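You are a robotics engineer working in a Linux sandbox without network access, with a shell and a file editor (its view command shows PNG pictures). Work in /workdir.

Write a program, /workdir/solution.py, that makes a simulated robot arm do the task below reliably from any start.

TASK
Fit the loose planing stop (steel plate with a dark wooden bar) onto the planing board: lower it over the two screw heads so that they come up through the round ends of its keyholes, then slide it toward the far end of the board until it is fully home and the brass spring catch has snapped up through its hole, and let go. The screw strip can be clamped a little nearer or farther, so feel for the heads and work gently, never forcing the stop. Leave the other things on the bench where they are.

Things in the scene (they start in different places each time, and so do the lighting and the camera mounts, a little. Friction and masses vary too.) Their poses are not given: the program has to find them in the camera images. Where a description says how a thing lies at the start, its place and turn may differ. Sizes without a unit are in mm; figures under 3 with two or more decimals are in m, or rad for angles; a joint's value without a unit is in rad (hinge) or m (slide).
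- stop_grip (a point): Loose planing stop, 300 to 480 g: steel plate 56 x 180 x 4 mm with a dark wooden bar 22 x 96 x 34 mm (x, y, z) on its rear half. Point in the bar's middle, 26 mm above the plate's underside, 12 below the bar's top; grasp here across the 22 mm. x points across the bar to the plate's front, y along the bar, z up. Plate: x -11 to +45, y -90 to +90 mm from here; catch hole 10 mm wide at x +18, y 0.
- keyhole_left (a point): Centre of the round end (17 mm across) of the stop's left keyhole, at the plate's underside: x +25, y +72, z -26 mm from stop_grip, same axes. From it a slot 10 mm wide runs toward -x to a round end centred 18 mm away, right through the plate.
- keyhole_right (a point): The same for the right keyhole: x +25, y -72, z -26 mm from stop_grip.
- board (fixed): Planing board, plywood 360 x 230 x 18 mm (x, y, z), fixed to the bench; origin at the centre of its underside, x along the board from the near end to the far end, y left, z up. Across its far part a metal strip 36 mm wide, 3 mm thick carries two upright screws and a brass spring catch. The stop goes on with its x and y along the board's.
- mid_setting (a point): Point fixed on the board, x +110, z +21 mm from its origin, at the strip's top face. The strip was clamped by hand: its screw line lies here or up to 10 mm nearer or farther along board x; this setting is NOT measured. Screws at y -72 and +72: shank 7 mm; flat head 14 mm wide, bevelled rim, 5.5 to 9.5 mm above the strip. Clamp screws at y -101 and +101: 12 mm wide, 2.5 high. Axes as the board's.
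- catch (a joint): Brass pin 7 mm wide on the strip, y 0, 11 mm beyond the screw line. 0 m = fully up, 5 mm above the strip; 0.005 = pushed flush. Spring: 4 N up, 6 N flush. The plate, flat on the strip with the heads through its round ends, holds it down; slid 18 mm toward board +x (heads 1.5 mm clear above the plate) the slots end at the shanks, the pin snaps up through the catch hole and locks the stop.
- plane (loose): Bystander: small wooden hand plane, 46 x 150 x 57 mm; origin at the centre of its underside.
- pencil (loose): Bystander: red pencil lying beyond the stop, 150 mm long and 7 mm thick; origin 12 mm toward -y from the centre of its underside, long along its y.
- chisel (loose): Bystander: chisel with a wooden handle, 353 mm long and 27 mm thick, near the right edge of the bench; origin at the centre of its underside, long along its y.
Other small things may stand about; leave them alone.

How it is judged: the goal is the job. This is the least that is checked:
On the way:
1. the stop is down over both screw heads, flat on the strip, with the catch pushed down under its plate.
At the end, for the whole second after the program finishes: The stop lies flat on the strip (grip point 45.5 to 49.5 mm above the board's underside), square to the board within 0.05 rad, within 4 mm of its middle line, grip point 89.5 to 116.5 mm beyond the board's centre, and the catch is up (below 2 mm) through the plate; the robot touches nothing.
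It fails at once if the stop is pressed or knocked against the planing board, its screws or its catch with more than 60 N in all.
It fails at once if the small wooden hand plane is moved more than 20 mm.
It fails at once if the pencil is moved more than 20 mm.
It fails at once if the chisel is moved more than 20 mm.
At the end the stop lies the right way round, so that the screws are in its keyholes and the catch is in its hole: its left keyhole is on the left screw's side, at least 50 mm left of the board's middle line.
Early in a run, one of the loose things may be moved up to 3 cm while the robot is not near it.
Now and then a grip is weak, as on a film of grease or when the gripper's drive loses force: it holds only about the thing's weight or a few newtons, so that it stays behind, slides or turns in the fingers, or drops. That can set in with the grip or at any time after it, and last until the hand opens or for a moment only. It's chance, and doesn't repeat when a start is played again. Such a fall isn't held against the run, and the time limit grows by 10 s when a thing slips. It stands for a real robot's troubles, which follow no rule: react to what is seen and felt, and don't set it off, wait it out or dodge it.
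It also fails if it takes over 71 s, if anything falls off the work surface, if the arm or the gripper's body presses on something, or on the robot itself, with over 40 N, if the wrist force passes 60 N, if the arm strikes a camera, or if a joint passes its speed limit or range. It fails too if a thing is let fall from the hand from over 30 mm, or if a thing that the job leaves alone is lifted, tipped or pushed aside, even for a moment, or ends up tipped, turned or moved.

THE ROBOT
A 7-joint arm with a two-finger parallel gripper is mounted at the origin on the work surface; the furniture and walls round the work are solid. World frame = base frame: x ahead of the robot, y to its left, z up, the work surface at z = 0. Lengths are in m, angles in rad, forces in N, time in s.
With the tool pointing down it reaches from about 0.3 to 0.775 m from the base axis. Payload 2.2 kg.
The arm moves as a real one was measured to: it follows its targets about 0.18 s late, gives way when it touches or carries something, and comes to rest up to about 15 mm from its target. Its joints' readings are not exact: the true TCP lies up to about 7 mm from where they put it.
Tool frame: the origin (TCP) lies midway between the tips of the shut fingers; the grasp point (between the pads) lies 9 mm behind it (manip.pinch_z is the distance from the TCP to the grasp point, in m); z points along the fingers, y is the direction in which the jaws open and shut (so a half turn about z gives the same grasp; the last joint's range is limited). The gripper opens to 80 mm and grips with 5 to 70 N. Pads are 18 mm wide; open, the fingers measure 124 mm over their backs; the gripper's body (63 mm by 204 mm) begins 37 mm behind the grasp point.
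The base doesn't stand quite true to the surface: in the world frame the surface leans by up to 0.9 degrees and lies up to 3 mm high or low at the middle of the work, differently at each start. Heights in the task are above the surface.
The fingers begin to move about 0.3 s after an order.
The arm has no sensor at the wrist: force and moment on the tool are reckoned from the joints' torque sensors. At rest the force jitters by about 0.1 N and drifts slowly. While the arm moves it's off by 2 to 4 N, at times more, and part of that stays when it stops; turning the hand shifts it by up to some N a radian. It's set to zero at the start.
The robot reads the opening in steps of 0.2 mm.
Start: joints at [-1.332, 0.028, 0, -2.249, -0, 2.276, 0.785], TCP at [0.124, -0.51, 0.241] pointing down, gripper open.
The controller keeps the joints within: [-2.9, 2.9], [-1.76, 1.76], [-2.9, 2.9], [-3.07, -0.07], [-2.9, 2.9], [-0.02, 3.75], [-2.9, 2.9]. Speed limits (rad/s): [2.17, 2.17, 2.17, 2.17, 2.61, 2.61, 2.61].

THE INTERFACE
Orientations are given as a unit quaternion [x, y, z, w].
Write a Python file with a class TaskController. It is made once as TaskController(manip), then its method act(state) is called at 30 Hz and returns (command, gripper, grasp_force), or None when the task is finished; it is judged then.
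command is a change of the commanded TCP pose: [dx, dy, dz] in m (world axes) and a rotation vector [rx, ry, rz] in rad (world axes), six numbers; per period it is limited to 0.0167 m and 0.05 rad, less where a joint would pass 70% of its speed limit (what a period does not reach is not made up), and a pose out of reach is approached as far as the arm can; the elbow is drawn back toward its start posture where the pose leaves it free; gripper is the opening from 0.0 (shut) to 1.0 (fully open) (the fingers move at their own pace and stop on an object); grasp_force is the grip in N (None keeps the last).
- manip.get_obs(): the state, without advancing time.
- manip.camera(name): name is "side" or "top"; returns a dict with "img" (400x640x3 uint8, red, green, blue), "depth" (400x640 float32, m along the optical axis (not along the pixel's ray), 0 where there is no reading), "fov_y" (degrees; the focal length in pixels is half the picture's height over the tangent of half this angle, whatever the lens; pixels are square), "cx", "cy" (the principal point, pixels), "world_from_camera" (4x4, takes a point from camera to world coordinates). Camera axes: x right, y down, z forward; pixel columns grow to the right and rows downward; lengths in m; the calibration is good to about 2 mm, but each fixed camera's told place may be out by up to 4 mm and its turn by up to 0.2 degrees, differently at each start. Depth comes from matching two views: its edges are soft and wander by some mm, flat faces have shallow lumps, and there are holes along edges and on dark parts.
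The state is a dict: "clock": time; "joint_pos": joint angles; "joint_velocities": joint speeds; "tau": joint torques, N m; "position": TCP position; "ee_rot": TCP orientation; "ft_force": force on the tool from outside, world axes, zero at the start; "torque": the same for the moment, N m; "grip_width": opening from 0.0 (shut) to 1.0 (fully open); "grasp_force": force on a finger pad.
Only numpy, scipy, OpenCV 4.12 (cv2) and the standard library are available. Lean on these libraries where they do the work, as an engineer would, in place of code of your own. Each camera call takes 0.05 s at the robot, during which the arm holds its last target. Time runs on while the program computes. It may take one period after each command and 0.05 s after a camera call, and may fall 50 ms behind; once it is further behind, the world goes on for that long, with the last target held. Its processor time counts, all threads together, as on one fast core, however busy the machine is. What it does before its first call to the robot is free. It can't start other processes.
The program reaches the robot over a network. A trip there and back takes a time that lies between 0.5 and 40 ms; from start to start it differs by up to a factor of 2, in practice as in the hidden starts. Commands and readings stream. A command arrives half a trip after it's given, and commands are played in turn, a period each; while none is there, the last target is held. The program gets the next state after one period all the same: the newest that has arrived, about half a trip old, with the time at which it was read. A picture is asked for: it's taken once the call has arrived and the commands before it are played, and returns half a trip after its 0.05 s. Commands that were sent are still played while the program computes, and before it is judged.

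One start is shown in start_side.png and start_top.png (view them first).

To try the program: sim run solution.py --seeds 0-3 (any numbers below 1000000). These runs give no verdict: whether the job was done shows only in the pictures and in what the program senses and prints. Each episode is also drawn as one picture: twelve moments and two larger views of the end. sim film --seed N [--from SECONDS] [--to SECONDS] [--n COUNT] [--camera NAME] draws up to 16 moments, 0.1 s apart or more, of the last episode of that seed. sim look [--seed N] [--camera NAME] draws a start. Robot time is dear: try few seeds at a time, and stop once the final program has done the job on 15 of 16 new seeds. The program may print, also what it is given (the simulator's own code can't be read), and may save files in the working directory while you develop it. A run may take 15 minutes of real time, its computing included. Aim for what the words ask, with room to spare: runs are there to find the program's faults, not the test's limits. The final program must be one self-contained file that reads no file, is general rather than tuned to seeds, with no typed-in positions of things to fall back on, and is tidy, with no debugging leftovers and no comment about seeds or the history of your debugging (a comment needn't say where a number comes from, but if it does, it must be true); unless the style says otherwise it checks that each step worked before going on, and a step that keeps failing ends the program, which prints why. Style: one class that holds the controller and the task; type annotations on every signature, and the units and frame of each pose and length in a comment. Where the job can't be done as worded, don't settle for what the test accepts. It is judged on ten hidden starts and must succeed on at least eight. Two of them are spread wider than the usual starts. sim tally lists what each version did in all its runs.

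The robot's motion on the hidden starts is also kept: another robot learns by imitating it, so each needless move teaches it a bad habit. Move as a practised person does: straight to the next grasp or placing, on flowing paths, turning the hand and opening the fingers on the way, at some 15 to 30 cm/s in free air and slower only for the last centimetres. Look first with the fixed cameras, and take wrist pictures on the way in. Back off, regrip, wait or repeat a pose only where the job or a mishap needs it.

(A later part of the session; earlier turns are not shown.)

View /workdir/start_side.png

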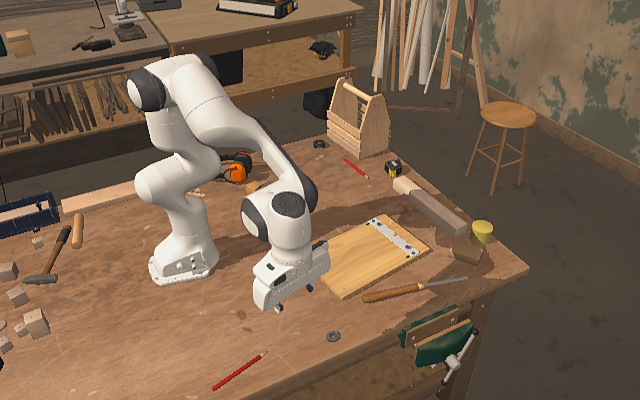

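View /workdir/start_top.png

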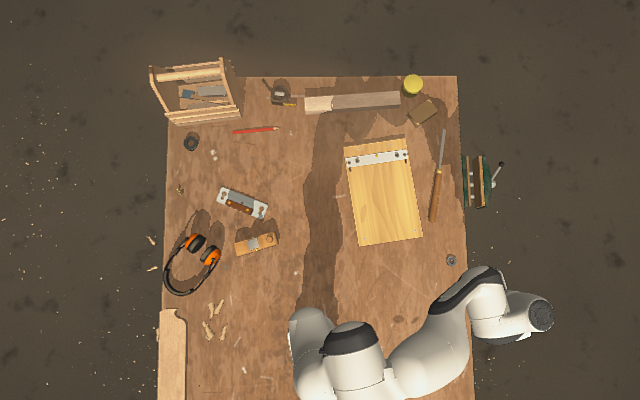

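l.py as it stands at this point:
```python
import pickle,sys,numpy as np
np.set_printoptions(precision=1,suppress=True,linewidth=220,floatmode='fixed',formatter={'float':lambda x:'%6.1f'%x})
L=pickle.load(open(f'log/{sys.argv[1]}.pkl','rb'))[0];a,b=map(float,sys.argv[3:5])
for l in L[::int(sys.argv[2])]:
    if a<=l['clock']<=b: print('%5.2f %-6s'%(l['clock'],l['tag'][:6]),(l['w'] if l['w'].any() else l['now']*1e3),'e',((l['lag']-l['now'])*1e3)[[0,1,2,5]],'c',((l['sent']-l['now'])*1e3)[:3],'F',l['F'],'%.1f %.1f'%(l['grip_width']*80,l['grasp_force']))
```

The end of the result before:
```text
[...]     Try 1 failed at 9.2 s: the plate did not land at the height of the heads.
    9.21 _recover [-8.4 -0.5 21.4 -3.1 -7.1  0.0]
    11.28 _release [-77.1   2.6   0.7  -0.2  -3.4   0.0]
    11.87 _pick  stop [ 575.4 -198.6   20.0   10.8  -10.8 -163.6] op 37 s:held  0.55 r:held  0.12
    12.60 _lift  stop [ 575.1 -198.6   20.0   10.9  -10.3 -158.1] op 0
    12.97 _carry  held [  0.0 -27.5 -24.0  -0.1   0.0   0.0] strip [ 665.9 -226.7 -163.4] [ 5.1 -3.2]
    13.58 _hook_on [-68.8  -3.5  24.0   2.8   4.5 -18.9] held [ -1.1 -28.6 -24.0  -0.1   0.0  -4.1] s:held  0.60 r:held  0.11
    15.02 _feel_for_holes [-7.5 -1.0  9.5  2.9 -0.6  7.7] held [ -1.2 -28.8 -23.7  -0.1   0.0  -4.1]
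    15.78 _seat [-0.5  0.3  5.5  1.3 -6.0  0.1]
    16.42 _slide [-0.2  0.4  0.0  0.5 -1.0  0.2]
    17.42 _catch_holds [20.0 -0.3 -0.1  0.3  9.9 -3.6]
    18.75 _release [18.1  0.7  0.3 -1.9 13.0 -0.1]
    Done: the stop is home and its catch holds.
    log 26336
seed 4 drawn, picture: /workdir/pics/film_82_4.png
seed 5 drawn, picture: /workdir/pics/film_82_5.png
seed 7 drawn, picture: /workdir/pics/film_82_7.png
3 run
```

```bash
cd /workdir && python3 l.py 26336 3 5.2 9.6 | cut -c1-175; sim tally | tail -5;  sim film --seed 7 --from 5.4 --to 9.2 --n 6 --camera side
```

```text
 5.26 _pick  [-317.3  418.3  -20.7   -5.6   -6.0  216.7] e [   1.1    0.8   -0.0  -12.0] c [   2.9    4.4   -3.3] F [  -0.5   -0.6    2.0] 33.7 0.0
 5.36 _pick  [-317.4  418.4  -20.8   -6.5   -6.9  215.6] e [   1.2    0.6    0.1  -11.0] c [   3.0    4.2   -3.1] F [  -1.6   -1.1    2.2] 23.8 0.3
 5.46 _lift  [-314.4  420.0  -20.8    1.2   -5.9  212.7] e [   1.2    0.2    0.2   -8.0] c [   3.9    3.9    5.2] F [  -0.3   -0.8    2.2] 21.6 59.8
 5.56 _lift  [-314.2  420.1  -20.8    3.3   -4.3  201.8] e [   0.7   -0.1    0.1    2.9] c [   3.2    3.5   14.9] F [  -0.8    1.3   -4.2] 21.6 59.8
 5.66 _lift  [-313.7  420.2  -20.5    6.1   -2.7  191.6] e [  -0.1   -0.2    1.7   13.1] c [   1.7    3.3   33.2] F [   0.4   -0.6   -4.1] 21.6 59.8
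 5.76 _lift  [-312.9  420.8  -18.6    9.0   -1.8  190.3] e [  -1.0   -0.7    7.6   14.2] c [   0.5    2.2   54.6] F [   1.1    1.0   -5.7] 21.6 59.8
 5.86 _lift  [-312.4  422.8  -10.7    8.5    1.4  189.9] e [  -1.9   -2.4   13.6   14.6] c [  -1.0   -1.2   64.7] F [   0.6    1.3   -7.9] 21.6 59.8
 5.96 _lift  [-310.6  426.2    6.1    7.7    1.8  189.0] e [  -4.1   -5.4   16.1   15.5] c [  -5.2   -6.0   62.1] F [  -0.8   -0.2   -7.1] 21.6 59.8
 6.06 _carry [-307.4  429.4   28.2    8.5   -1.9  189.7] e [  -7.4   -7.8   14.0   14.9] c [  -2.8  -22.1   55.6] F [   0.4    2.5   -7.5] 21.6 59.8
 6.16 _carry [-305.0  429.8   49.8    8.2   -4.2  189.5] e [  -9.5   -7.6   10.5   15.1] c [   5.0  -42.3   42.3] F [   1.6    2.3   -5.8] 21.6 59.8
 6.26 _carry [-301.2  423.2   67.9    6.5   -2.8  182.8] e [ -10.9   -4.4    6.0   20.0] c [  10.6  -58.2   26.0] F [  -0.4    5.5   -8.5] 21.6 60.0
 6.36 _carry [-292.4  408.6   80.5    6.0   -3.5  169.6] e [ -10.9   -7.6    4.1   24.5] c [  12.4  -71.2   12.8] F [  -1.2    3.7   -3.7] 21.6 60.0
 6.46 _carry [-280.0  386.1   86.4    4.0   -4.8  158.2] e [ -11.4   -7.9    2.9   24.9] c [  12.1  -70.0    6.5] F [   0.8    1.5   -4.2] 21.6 60.0
 6.56 _carry [-266.7  358.1   86.9    0.7   -2.5  144.4] e [ -12.0   -3.2    4.0   27.4] c [  11.5  -61.0    5.0] F [   0.4    1.0   -5.1] 21.6 60.0
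 6.66 _carry [-254.5  330.9   85.1   -3.1    2.4  130.9] e [ -11.7    0.7    5.9   29.6] c [  11.9  -55.7    4.5] F [   1.6    1.5   -4.8] 21.6 60.0
 6.76 _carry [-244.0  307.2   84.0   -5.2    5.3  120.6] e [ -10.1    0.9    6.2   28.7] c [  13.5  -57.2    2.7] F [   0.4   -0.6   -5.9] 21.6 60.0
 6.86 _carry [-234.3  285.5   83.9   -5.5    6.1  110.9] e [  -7.9   -0.9    5.0   27.1] c [  16.0  -60.1   -0.7] F [   1.6    1.7   -5.2] 21.6 60.0
 6.96 _carry [-225.0  262.5   83.9   -5.4    6.0  100.2] e [  -5.0   -1.3    3.1   26.6] c [  21.6  -59.7   -4.3] F [  -0.1   -0.3   -5.7] 21.6 60.0
 7.06 _carry [-216.2  237.7   82.7   -5.0    5.0   88.6] e [  -1.4   -0.1    2.1   27.0] c [  27.6  -57.2   -5.9] F [   0.2   -0.3   -5.7] 21.6 60.0
 7.16 _carry [-207.2  213.3   80.1   -4.9    4.8   77.1] e [   1.9    0.7    2.1   27.3] c [  32.2  -56.3   -6.3] F [   0.0    0.8   -5.7] 21.6 60.0
 7.26 _carry [-196.3  191.0   77.5   -4.9    4.9   66.4] e [   3.1   -0.0    1.9   26.9] c [  33.0  -58.0   -7.5] F [   1.2    1.7   -5.2] 21.6 60.0
 7.36 _carry [-183.6  169.6   74.8   -4.2    2.9   56.0] e [   2.6   -1.4    1.4   26.3] c [  32.1  -59.9   -9.1] F [  -0.3    2.6   -5.3] 21.6 60.0
 7.46 _carry [-170.9  147.6   71.5   -4.1    0.6   45.3] e [   2.3   -2.0    1.2   26.0] c [  32.3  -60.0   -9.8] F [   1.1    3.3   -4.8] 21.6 60.0
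 7.56 _carry [-158.6  124.7   67.6   -4.8   -1.9   34.3] e [   2.5   -1.8    1.5   26.0] c [  33.4  -59.1  -10.4] F [   0.4    1.8   -4.4] 21.6 60.0
 7.66 _carry [-146.1  102.1   63.4   -5.8   -4.7   23.4] e [   2.7   -1.8    1.6   26.0] c [  34.6  -58.5  -11.5] F [   0.4    2.4   -5.6] 21.6 60.0
 7.76 _carry [-133.6   80.3   58.9   -6.8   -4.4   13.0] e [   3.1   -2.2    1.5   25.7] c [  35.7  -56.4  -13.0] F [  -0.8    1.5   -6.4] 21.6 60.0
 7.86 _carry [-120.9   59.2   54.2   -7.4   -3.4    2.9] e [   3.5   -3.0    0.9   25.2] c [  35.8  -50.7  -14.5] F [   0.8    1.1   -4.0] 21.6 60.0
 7.96 _carry [-108.0   39.3   48.9   -8.1   -3.4   -6.5] e [   3.7   -3.3    0.4   24.7] c [  35.4  -40.8  -15.0] F [   1.1    0.7   -4.2] 21.6 60.0
 8.06 _carry [ -95.9   21.8   42.9   -9.2   -2.5  -14.3] e [   3.8   -2.3    0.7   24.6] c [  35.0  -27.3  -12.9] F [   1.8    0.2   -6.2] 21.6 60.0
 8.16 _carry [ -84.7    8.5   36.4  -10.8   -0.8  -20.0] e [   4.0   -1.1    1.4   24.4] c [  33.6  -14.4   -8.2] F [   0.6   -0.1   -6.9] 21.6 60.0
 8.26 _hook_ [ -74.3   -7.7   26.6  -13.0    1.1  -23.4] e [   3.5    0.3    3.3   23.2] c [  22.1   -1.5    3.8] F [   1.9    0.1    1.0] 21.6 60.0
 8.44 _hook_ [ -66.7   -6.8   23.8  -11.9    1.2  -20.2] e [   2.3   -0.7    4.7   19.9] c [  24.3   -4.4    5.8] F [   0.8    0.2    0.2] 21.6 60.0
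 8.54 _hook_ [ -61.4   -5.0   23.1  -10.4    1.3  -16.7] e [  -2.1   -1.8    5.2   16.3] c [  25.1   -6.1    5.6] F [  -0.4   -0.2    1.2] 21.6 60.0
 8.64 _hook_ [ -55.2   -4.1   24.3   -8.8    1.4  -14.3] e [   0.3   -2.6    3.3   14.0] c [  33.6   -6.6    1.4] F [  -1.1   -0.2   -1.3] 21.6 60.0
 8.74 _hook_ [ -47.6   -3.7   25.7   -7.1    0.3  -12.7] e [   2.8   -2.2    1.2   12.4] c [  36.3   -5.2   -2.9] F [   0.3    0.8   -0.9] 21.6 60.0
 8.84 _hook_ [ -37.6   -2.8   25.8   -5.1   -0.3   -9.7] e [   2.9   -1.6   -0.1    9.5] c [  32.2   -4.4   -5.6] F [  -0.5    0.7   -0.4] 21.6 60.0
 8.94 _hook_ [ -27.3   -1.1   23.9   -3.3   -0.6   -5.2] e [   2.4   -1.7    0.0    5.1] c [  26.2   -4.9   -5.9] F [  -0.3    0.6    0.6] 21.6 60.0
 9.04 _hook_ [ -18.2   -0.1   21.9   -2.9   -4.0   -1.8] e [   1.2   -1.2   -0.4    1.8] c [  17.7   -3.7   -7.9] F [  -0.9    3.0    4.7] 21.6 60.0
 9.14 _hook_ [ -11.0   -0.4   22.0   -3.4   -7.6   -0.5] e [  -0.8    0.2   -3.1    0.6] c [  10.1   -1.5  -10.5] F [  -1.2    1.2    4.9] 21.6 60.0
 9.24 _recov [  -7.5   -0.5   21.0   -2.8   -6.8    0.2] e [  -0.9    0.1    0.4   -0.2] c [  -7.7    1.2    1.2] F [  -1.1   -1.1    4.4] 21.6 60.0
 9.34 _recov [  -5.9   -0.7   20.7   -2.9   -7.9    0.2] e [  -2.4    0.6    0.7   -0.2] c [ -16.1    4.8    1.1] F [  -2.2   -1.0    3.8] 21.6 60.0
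 9.44 _recov [  -5.9   -1.0   21.3   -2.5   -8.5   -0.4] e [  -3.0    1.0    0.1    0.4] c [ -24.4    6.7    0.3] F [  -0.3   -1.8    3.0] 21.6 60.0
 9.54 _recov [  -7.5   -1.0   21.1   -1.6   -7.5   -1.1] e [  -7.0    1.8    0.2    1.2] c [ -33.7    8.5    0.8] F [   1.1   -0.8    3.8] 21.6 60.0
version 14, dev.py: 2 runs, on seeds 2007,2009; peak wrist force 19 N, highest fall 0 mm, largest shift of a thing to be left alone 0 mm
version 15, dev.py: 4 runs, on seeds 5,7,2007,2009; peak wrist force 20 N, highest fall 0 mm, largest shift of a thing to be left alone 0 mm
version 16, dev.py: 4 runs, on seeds 5,7,2007,2009; peak wrist force 19 N, highest fall 0 mm, largest shift of a thing to be left alone 0 mm
version 17, dev.py: 3 runs, on seeds 4-5,7; peak wrist force 18 N, highest fall 0 mm, largest shift of a thing to be left alone 0 mm
The program as it stands hasn't run.
picture: /workdir/pics/part_27_7.png
```

```bash
cd /workdir && python3 l.py 28737 3 11 14.4 | cut -c1-175
```

View /workdir/pics/part_27_7.png

```text
11.07 _slide [  10.3   -1.9   -0.7   -3.0  -10.7   -3.1] e [   0.6    1.7    0.4    3.1] c [  11.1   -0.2  -23.3] F [  -2.0    2.2   15.1] 21.6 59.9
11.17 _relea [ 567.1 -272.6   49.2  -17.6    3.6 -253.8] e [  -0.9    0.2    0.3   -0.2] c [  -2.9    0.7    0.8] F [  -2.7    2.2   14.6] 21.8 5.0
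11.27 _relea [ 569.8 -273.5   48.9  -17.0    4.4 -253.6] e [  -3.7    1.1    0.5   -0.4] c [  -8.4    2.5    0.8] F [   2.4    0.4    7.4] 21.6 60.0
11.37 _relea [ 570.6 -273.7   49.1  -17.9    2.3 -253.5] e [  -4.5    1.3    0.3   -0.4] c [  -9.2    2.7    0.8] F [   2.3    0.8    4.0] 21.8 19.9
11.47 _relea [ 570.6 -273.7   49.1  -17.9    2.3 -253.5] e [  -4.5    1.3    0.3   -0.5] c [ -10.5    3.1    0.9] F [   2.1    0.7    5.2] 21.8 11.5
11.57 _relea [ 569.9 -273.4   48.6  -17.3    3.6 -253.7] e [  -3.8    1.0    0.8   -0.3] c [ -10.4    2.9    2.4] F [  -0.6    1.2    4.2] 27.2 0.0
11.67 _relea [ 568.6 -272.8   47.4  -15.9    6.4 -253.9] e [   0.4   -0.2    0.4    0.0] c [   1.7   -1.1    4.3] F [   1.4    1.3    3.0] 35.2 0.0
11.77 _relea [ 567.8 -272.5   46.8  -15.2    8.0 -253.9] e [   1.2   -0.6    1.0    0.1] c [   2.8   -1.8    6.0] F [   2.7    0.3    3.7] 36.9 0.0
11.87 _relea [ 568.1 -272.6   47.4  -14.6    9.2 -254.0] e [   1.0   -0.5    1.0    0.1] c [   2.5   -1.7    6.1] F [   2.4    0.2    3.3] 36.9 0.0
11.97 _relea [ 568.8 -273.0   48.5  -14.0   10.6 -254.2] e [   0.4   -0.3    1.5    0.3] c [   1.4   -1.3    5.4] F [   0.9    1.0    3.6] 37.1 0.0
12.07 _relea [  15.3   -1.9   -0.8   -7.0   -0.3   -5.6] e [   0.1    0.0    0.8    2.5] c [   1.4   -1.0    4.2] F [   1.7    0.5    3.3] 37.1 0.0
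12.17 _relea [  15.4   -2.3   -0.2   -4.9    1.7   -8.3] e [   0.1    0.5    0.2    5.2] c [   1.4   -0.5    3.6] F [   1.8    1.4    3.1] 37.1 0.0
12.27 _relea [  15.5   -2.7   -0.1   -4.9    1.5   -8.8] e [   0.1    0.8    0.1    5.8] c [   1.4   -0.2    3.5] F [   2.0    1.7    2.7] 37.1 0.0
12.37 _relea [  15.5   -2.6   -0.1   -4.8    1.4   -8.8] e [   0.1    0.8    0.1    5.7] c [   1.4   -0.2    3.5] F [   2.1    1.8    3.3] 37.1 0.0
12.47 _relea [  15.5   -2.7   -0.1   -4.8    1.5   -8.8] e [   0.1    0.8    0.1    5.7] c [   1.4   -0.2    3.5] F [   1.9    1.9    3.2] 34.2 0.0
12.57 _relea [  15.5   -2.6   -0.1   -4.8    1.4   -8.8] e [   0.1    0.8    0.1    5.7] c [   1.4   -0.2    3.5] F [   1.8    1.9    3.2] 25.5 0.0
12.67 _relea [  16.8   -2.4    0.9   -4.8   -0.7   -8.2] e [   0.0   -0.1    0.0   -0.1] c [   0.0   -0.4    0.7] F [   2.8    1.2    1.6] 21.6 59.3
12.77 _relea [  16.7   -2.3    0.8   -4.7   -0.5   -8.1] e [   0.0   -0.2    0.1   -0.2] c [   0.1   -0.4   -2.2] F [   3.1    0.5    1.9] 21.6 59.3
12.87 _relea [  16.7   -2.3    0.6   -4.6   -0.3   -8.2] e [   0.1   -0.3    0.2   -0.2] c [   0.2   -0.6   -5.0] F [   3.3    0.5    1.9] 21.6 59.3
12.97 _relea [  16.5   -2.2    0.2   -4.5    0.2   -8.1] e [   0.2   -0.3    0.6   -0.2] c [   0.4   -0.8   -7.1] F [   3.7   -0.0    4.9] 21.6 59.3
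13.07 _relea [  16.5   -2.2    0.1   -4.5    0.2   -8.2] e [   0.0    0.0    0.0   -0.2] c [   0.0    0.0   -9.0] F [   3.5    0.3    5.5] 21.6 59.3
13.17 _relea [  16.6   -2.2    0.1   -4.5    0.2   -8.2] e [  -0.0    0.0    0.0   -0.2] c [  -0.0    0.0  -12.0] F [   3.1    0.7    6.6] 21.6 59.2
13.27 _relea [  16.6   -2.2    0.1   -4.5    0.1   -8.3] e [  -0.0   -0.0    0.1   -0.1] c [  -0.0   -0.0  -14.9] F [   2.5    0.8    8.8] 21.6 59.2
13.37 _relea [  16.6   -2.2    0.0   -4.5    0.0   -8.3] e [  -0.0   -0.0    0.1   -0.1] c [  -0.0   -0.0  -17.8] F [   1.9    1.3   10.6] 21.6 59.2
13.47 _relea [  16.9   -2.2   -0.0   -4.7   -1.0   -8.3] e [  -0.3    0.0    0.2   -0.1] c [  -0.9    0.1  -20.3] F [   5.9   -0.3    4.5] 21.6 60.0
13.57 _slide [  17.1   -2.1   -0.6   -4.8   -2.1   -8.2] e [   0.0    0.0    0.0   -0.1] c [   1.6   -0.4  -21.4] F [  -0.6    0.9   12.9] 21.6 60.0
13.67 _slide [  17.1   -2.1   -0.8   -4.8   -2.0   -8.3] e [   0.0   -0.0    0.1   -0.1] c [   6.6   -2.5  -22.2] F [  -0.4    1.5   13.5] 21.6 60.0
13.77 _slide [  17.2   -2.2   -1.3   -4.8   -2.1   -8.3] e [  -0.1    0.0    0.7   -0.1] c [   9.1   -3.7  -22.8] F [  -1.9    1.6   12.9] 21.6 60.0
13.87 _slide [  18.4   -2.4   -2.2   -5.0   -2.8   -8.3] e [   1.4   -0.2    1.6    1.6] c [  12.7   -4.2  -23.2] F [  -1.6    1.7   12.2] 21.6 60.0
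13.97 _slide [  20.2   -2.5   -3.8   -5.0   -3.3   -7.9] e [   2.6   -0.4    2.7    3.2] c [  14.9   -4.9  -22.9] F [  -3.8    2.2   12.2] 21.6 60.0
14.07 _slide [  20.4   -2.4   -6.8   -3.8    3.3   -7.8] e [   5.1   -1.1    4.8    5.0] c [  17.9   -5.5  -20.8] F [  -5.8    1.4   13.8] 21.6 60.0
14.17 _relea [ 574.2 -275.3   40.2   -4.3   22.5 -258.7] e [  -0.1    0.1    0.9    0.0] c [  -0.2    0.2    2.7] F [ -10.7    3.5   18.9] 21.6 64.1
14.27 _relea [ 574.2 -275.4   40.4   -1.8   27.9 -258.8] e [  -0.1    0.1    0.7    0.2] c [  -0.0    0.1    1.3] F [  -4.2    2.7    9.0] 21.6 63.6
14.37 _relea [ 574.2 -275.4   40.6   -1.9   27.9 -258.8] e [  -0.1    0.1    0.5    0.2] c [  -0.3    0.3    1.3] F [  -3.7    2.7    6.6] 21.6 62.4
```

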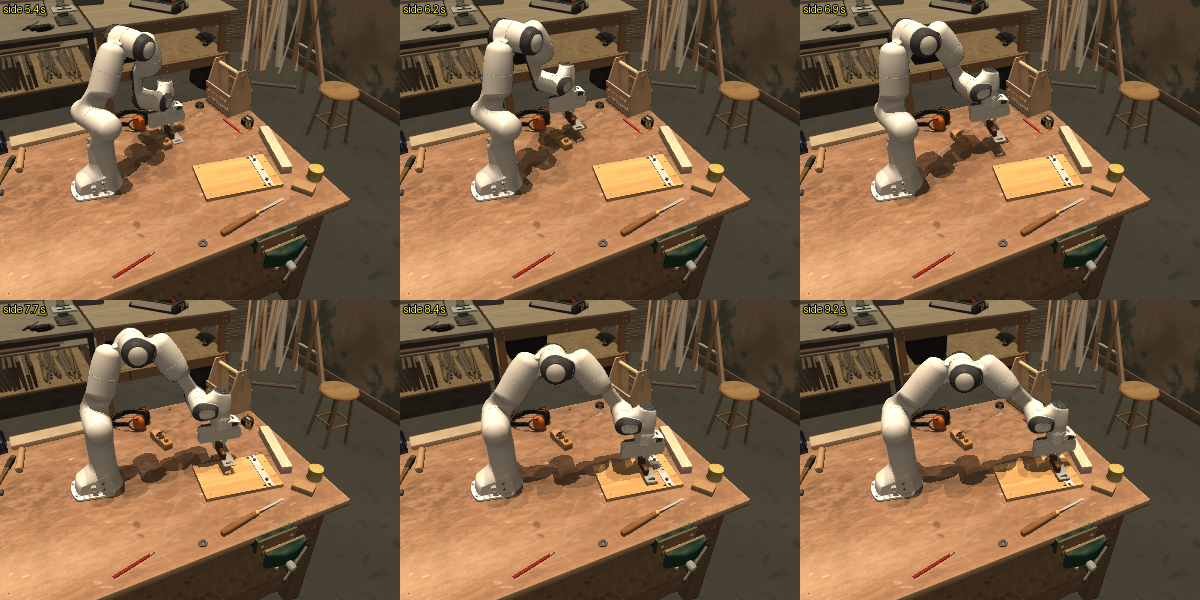

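```bash
cd /workdir && python3 -m pyflakes solution.py 2>&1 | head; sim run solution.py --seeds 3000-3007; sim tally | tail -2
```

```text
seed 3000: ran (17.19 s, 0.17 s of it while the program computed)
  peaks (forces smoothed over 0.04 s; joint_speed as a share of its limit): {'wrist_N': 17.22, 'joint_speed': 0.28}
  printed:
    Try 1 failed at 5.7 s: the grip is weak.
    Done: the stop is home and its catch holds.
seed 3001: ran (18.82 s, 0.13 s of it while the program computed)
  peaks (forces smoothed over 0.04 s; joint_speed as a share of its limit): {'wrist_N': 16.66, 'joint_speed': 0.3}
  printed:
    Try 1 failed at 6.1 s: the grip is weak.
    Done: the stop is home and its catch holds.
seed 3002: ran (16.16 s, 0.13 s of it while the program computed)
  peaks (forces smoothed over 0.04 s; joint_speed as a share of its limit): {'wrist_N': 16.24, 'joint_speed': 0.27}
  printed:
    Done: the stop is home and its catch holds.
seed 3003: ran (15.62 s, 0.17 s of it while the program computed)
  peaks (forces smoothed over 0.04 s; joint_speed as a share of its limit): {'wrist_N': 16.23, 'joint_speed': 0.27}
  printed:
    Done: the stop is home and its catch holds.
seed 3004: ran (17.54 s, 0.15 s of it while the program computed)
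  peaks (forces smoothed over 0.04 s; joint_speed as a share of its limit): {'wrist_N': 16.02, 'joint_speed': 0.31}
  printed:
    Try 1 failed at 5.8 s: the grip is weak.
    Done: the stop is home and its catch holds.
seed 3005: ran (16.18 s, 0.27 s of it while the program computed)
  peaks (forces smoothed over 0.04 s; joint_speed as a share of its limit): {'wrist_N': 17.23, 'joint_speed': 0.25}
  printed:
    Done: the stop is home and its catch holds.
seed 3006: ran (15.28 s, 0.19 s of it while the program computed)
  peaks (forces smoothed over 0.04 s; joint_speed as a share of its limit): {'wrist_N': 17.61, 'joint_speed': 0.25}
  printed:
    Done: the stop is home and its catch holds.
seed 3007: ran (16.17 s, 0.21 s of it while the program computed)
  peaks (forces smoothed over 0.04 s; joint_speed as a share of its limit): {'wrist_N': 16.24, 'joint_speed': 0.35}
  printed:
    Done: the stop is home and its catch holds.
seed 3000 drawn, picture: /workdir/pics/film_90_3000.png
seed 3001 drawn, picture: /workdir/pics/film_90_3001.png
seed 3002 drawn, picture: /workdir/pics/film_90_3002.png
seed 3003 drawn, picture: /workdir/pics/film_90_3003.png
seed 3004 drawn, picture: /workdir/pics/film_90_3004.png
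seed 3005 drawn, picture: /workdir/pics/film_90_3005.png
seed 3006 drawn, picture: /workdir/pics/film_90_3006.png
seed 3007 drawn, picture: /workdir/pics/film_90_3007.png
8 run
version 17, dev.py: 3 runs, on seeds 4-5,7; peak wrist force 18 N, highest fall 0 mm, largest shift of a thing to be left alone 0 mm
version 18, solution.py as it stands: 8 runs, on seeds 3000-3007; peak wrist force 18 N, highest fall 25 mm, largest shift of a thing to be left alone 0 mm
```

```bash
cd /workdir && sim run solution.py --seeds 3008-3015; sim tally | tail -1
```

View /workdir/pics/film_90_3001.png

```text
seed 3008: ran (16.47 s, 0.33 s of it while the program computed)
  peaks (forces smoothed over 0.04 s; joint_speed as a share of its limit): {'wrist_N': 14.45, 'joint_speed': 0.32}
  printed:
    Done: the stop is home and its catch holds.
seed 3009: ran (17.37 s, 0.18 s of it while the program computed)
  peaks (forces smoothed over 0.04 s; joint_speed as a share of its limit): {'wrist_N': 18.11, 'joint_speed': 0.27}
  printed:
    Done: the stop is home and its catch holds.
seed 3010: ran (16.39 s, 0.15 s of it while the program computed)
  peaks (forces smoothed over 0.04 s; joint_speed as a share of its limit): {'wrist_N': 16.1, 'joint_speed': 0.27}
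  printed:
    Done: the stop is home and its catch holds.
seed 3011: ran (15.29 s, 0.15 s of it while the program computed)
  peaks (forces smoothed over 0.04 s; joint_speed as a share of its limit): {'wrist_N': 18.2, 'joint_speed': 0.23}
  printed:
    Done: the stop is home and its catch holds.
seed 3012: ran (15.18 s, 0.21 s of it while the program computed)
  peaks (forces smoothed over 0.04 s; joint_speed as a share of its limit): {'wrist_N': 16.32, 'joint_speed': 0.35}
  printed:
    Done: the stop is home and its catch holds.
seed 3013: ran (15.67 s, 0.2 s of it while the program computed)
  peaks (forces smoothed over 0.04 s; joint_speed as a share of its limit): {'wrist_N': 16.72, 'joint_speed': 0.24}
  printed:
    Done: the stop is home and its catch holds.
seed 3014: ran (15.18 s, 0.18 s of it while the program computed)
  peaks (forces smoothed over 0.04 s; joint_speed as a share of its limit): {'wrist_N': 16.62, 'joint_speed': 0.29}
  printed:
    Done: the stop is home and its catch holds.
seed 3015: ran (16.45 s, 0.19 s of it while the program computed)
  peaks (forces smoothed over 0.04 s; joint_speed as a share of its limit): {'wrist_N': 16.77, 'joint_speed': 0.27}
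  printed:
    Done: the stop is home and its catch holds.
seed 3008 drawn, picture: /workdir/pics/film_98_3008.png
seed 3009 drawn, picture: /workdir/pics/film_98_3009.png
seed 3010 drawn, picture: /workdir/pics/film_98_3010.png
seed 3011 drawn, picture: /workdir/pics/film_98_3011.png
seed 3012 drawn, picture: /workdir/pics/film_98_3012.png
seed 3013 drawn, picture: /workdir/pics/film_98_3013.png
seed 3014 drawn, picture: /workdir/pics/film_98_3014.png
seed 3015 drawn, picture: /workdir/pics/film_98_3015.png
8 run
version 18, solution.py as it stands: 16 runs, on seeds 3000-3015; peak wrist force 18 N, highest fall 25 mm, largest shift of a thing to be left alone 0 mm
```

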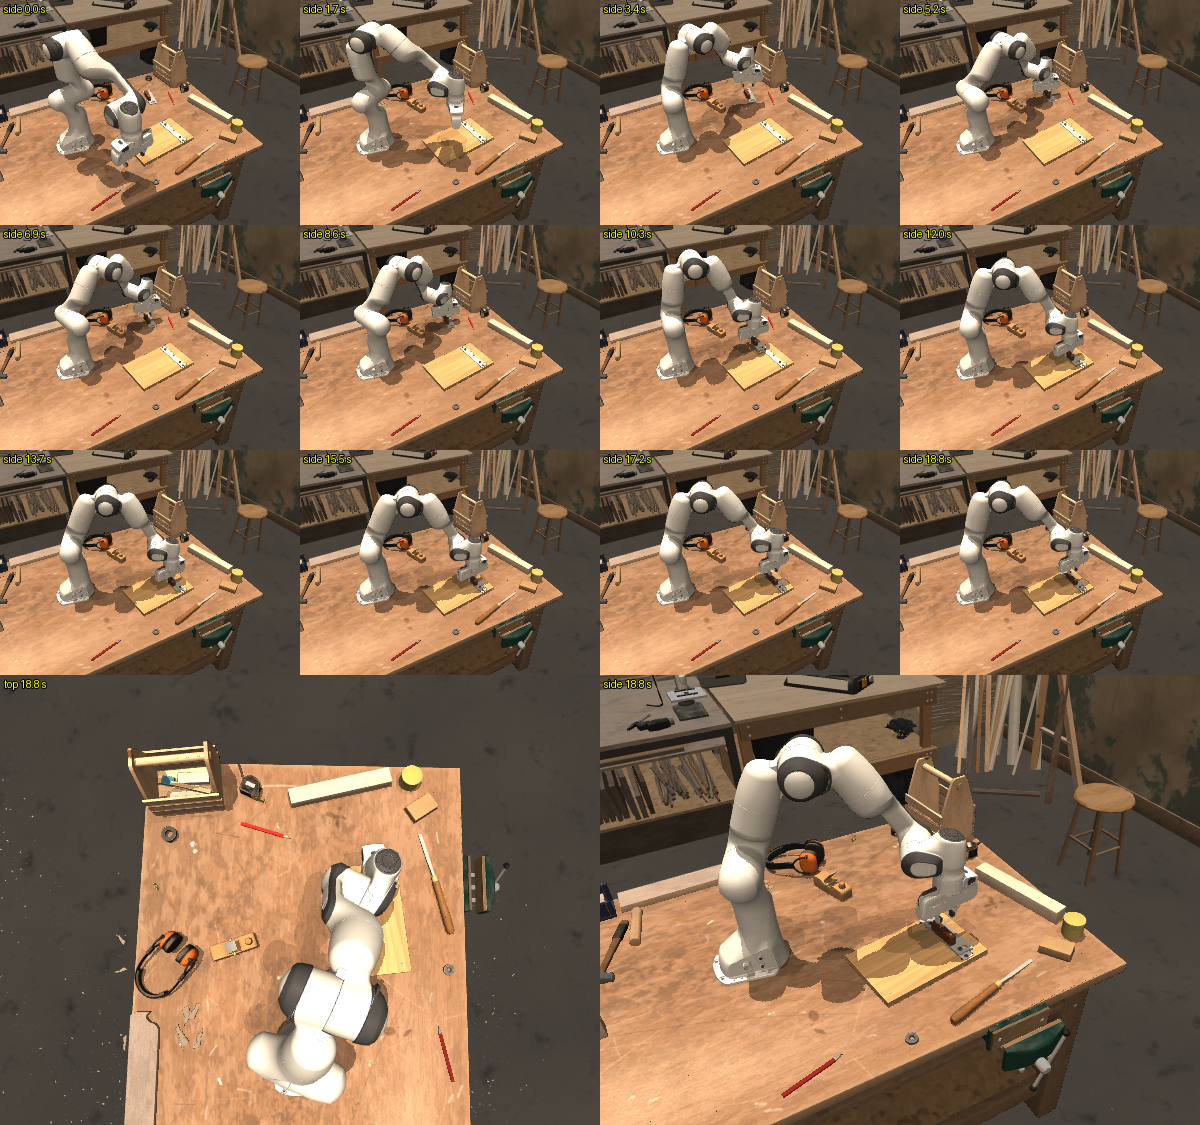

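```bash
cd /workdir && python3 - <<'E'
import cv2,glob,numpy as np
T=[]
for s in range(3000,3016):
    im=cv2.imread(glob.glob(f'pics/film_*_{s}.png')[0])[850:1030,830:1060]
    im=cv2.resize(im,None,fx=1.7,fy=1.7,interpolation=cv2.INTER_CUBIC);cv2.putText(im,str(s),(4,18),0,.6,(255,255,255),2);T.append(im)
cv2.imwrite('a.png',np.vstack([np.hstack(T[i:i+4]) for i in range(0,16,4)]))
E
sim film --seed 3001 --from 5.8 --to 7.3 --n 16 --camera side
```

View /workdir/a.png

```text
picture: /workdir/pics/part_28_3001.png
```

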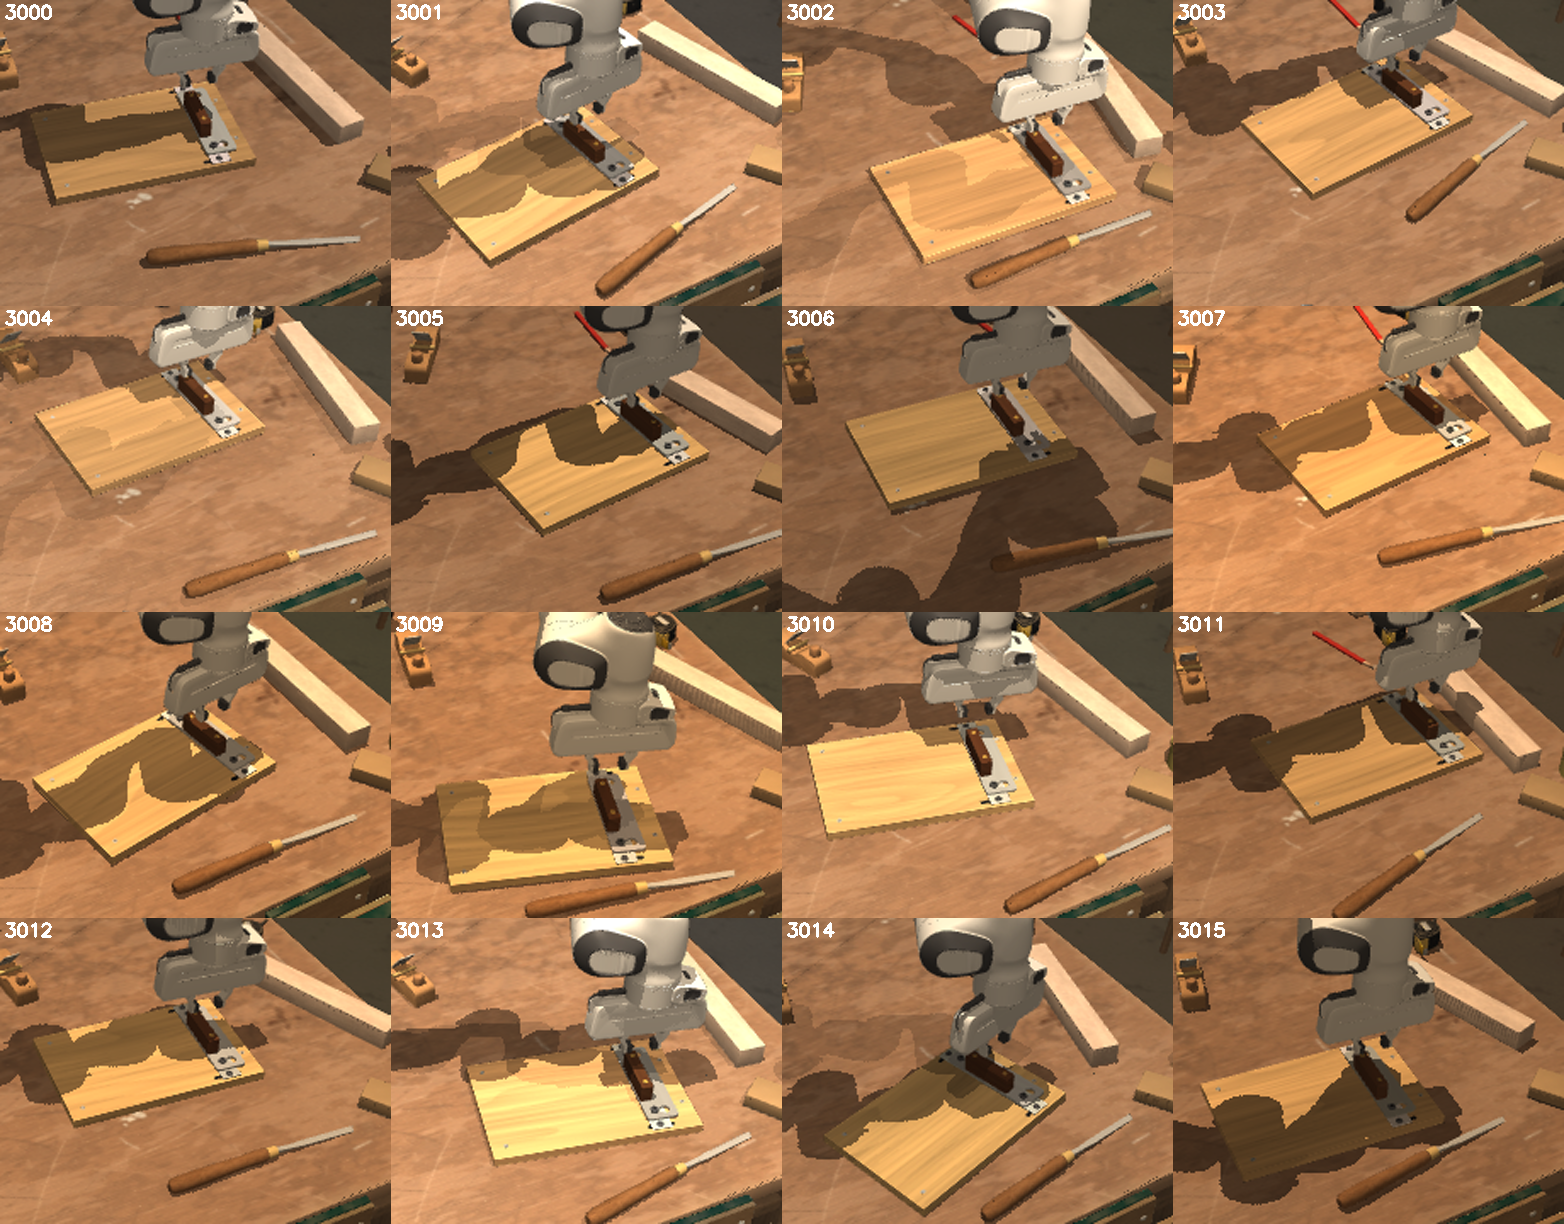

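View /workdir/pics/part_28_3001.png

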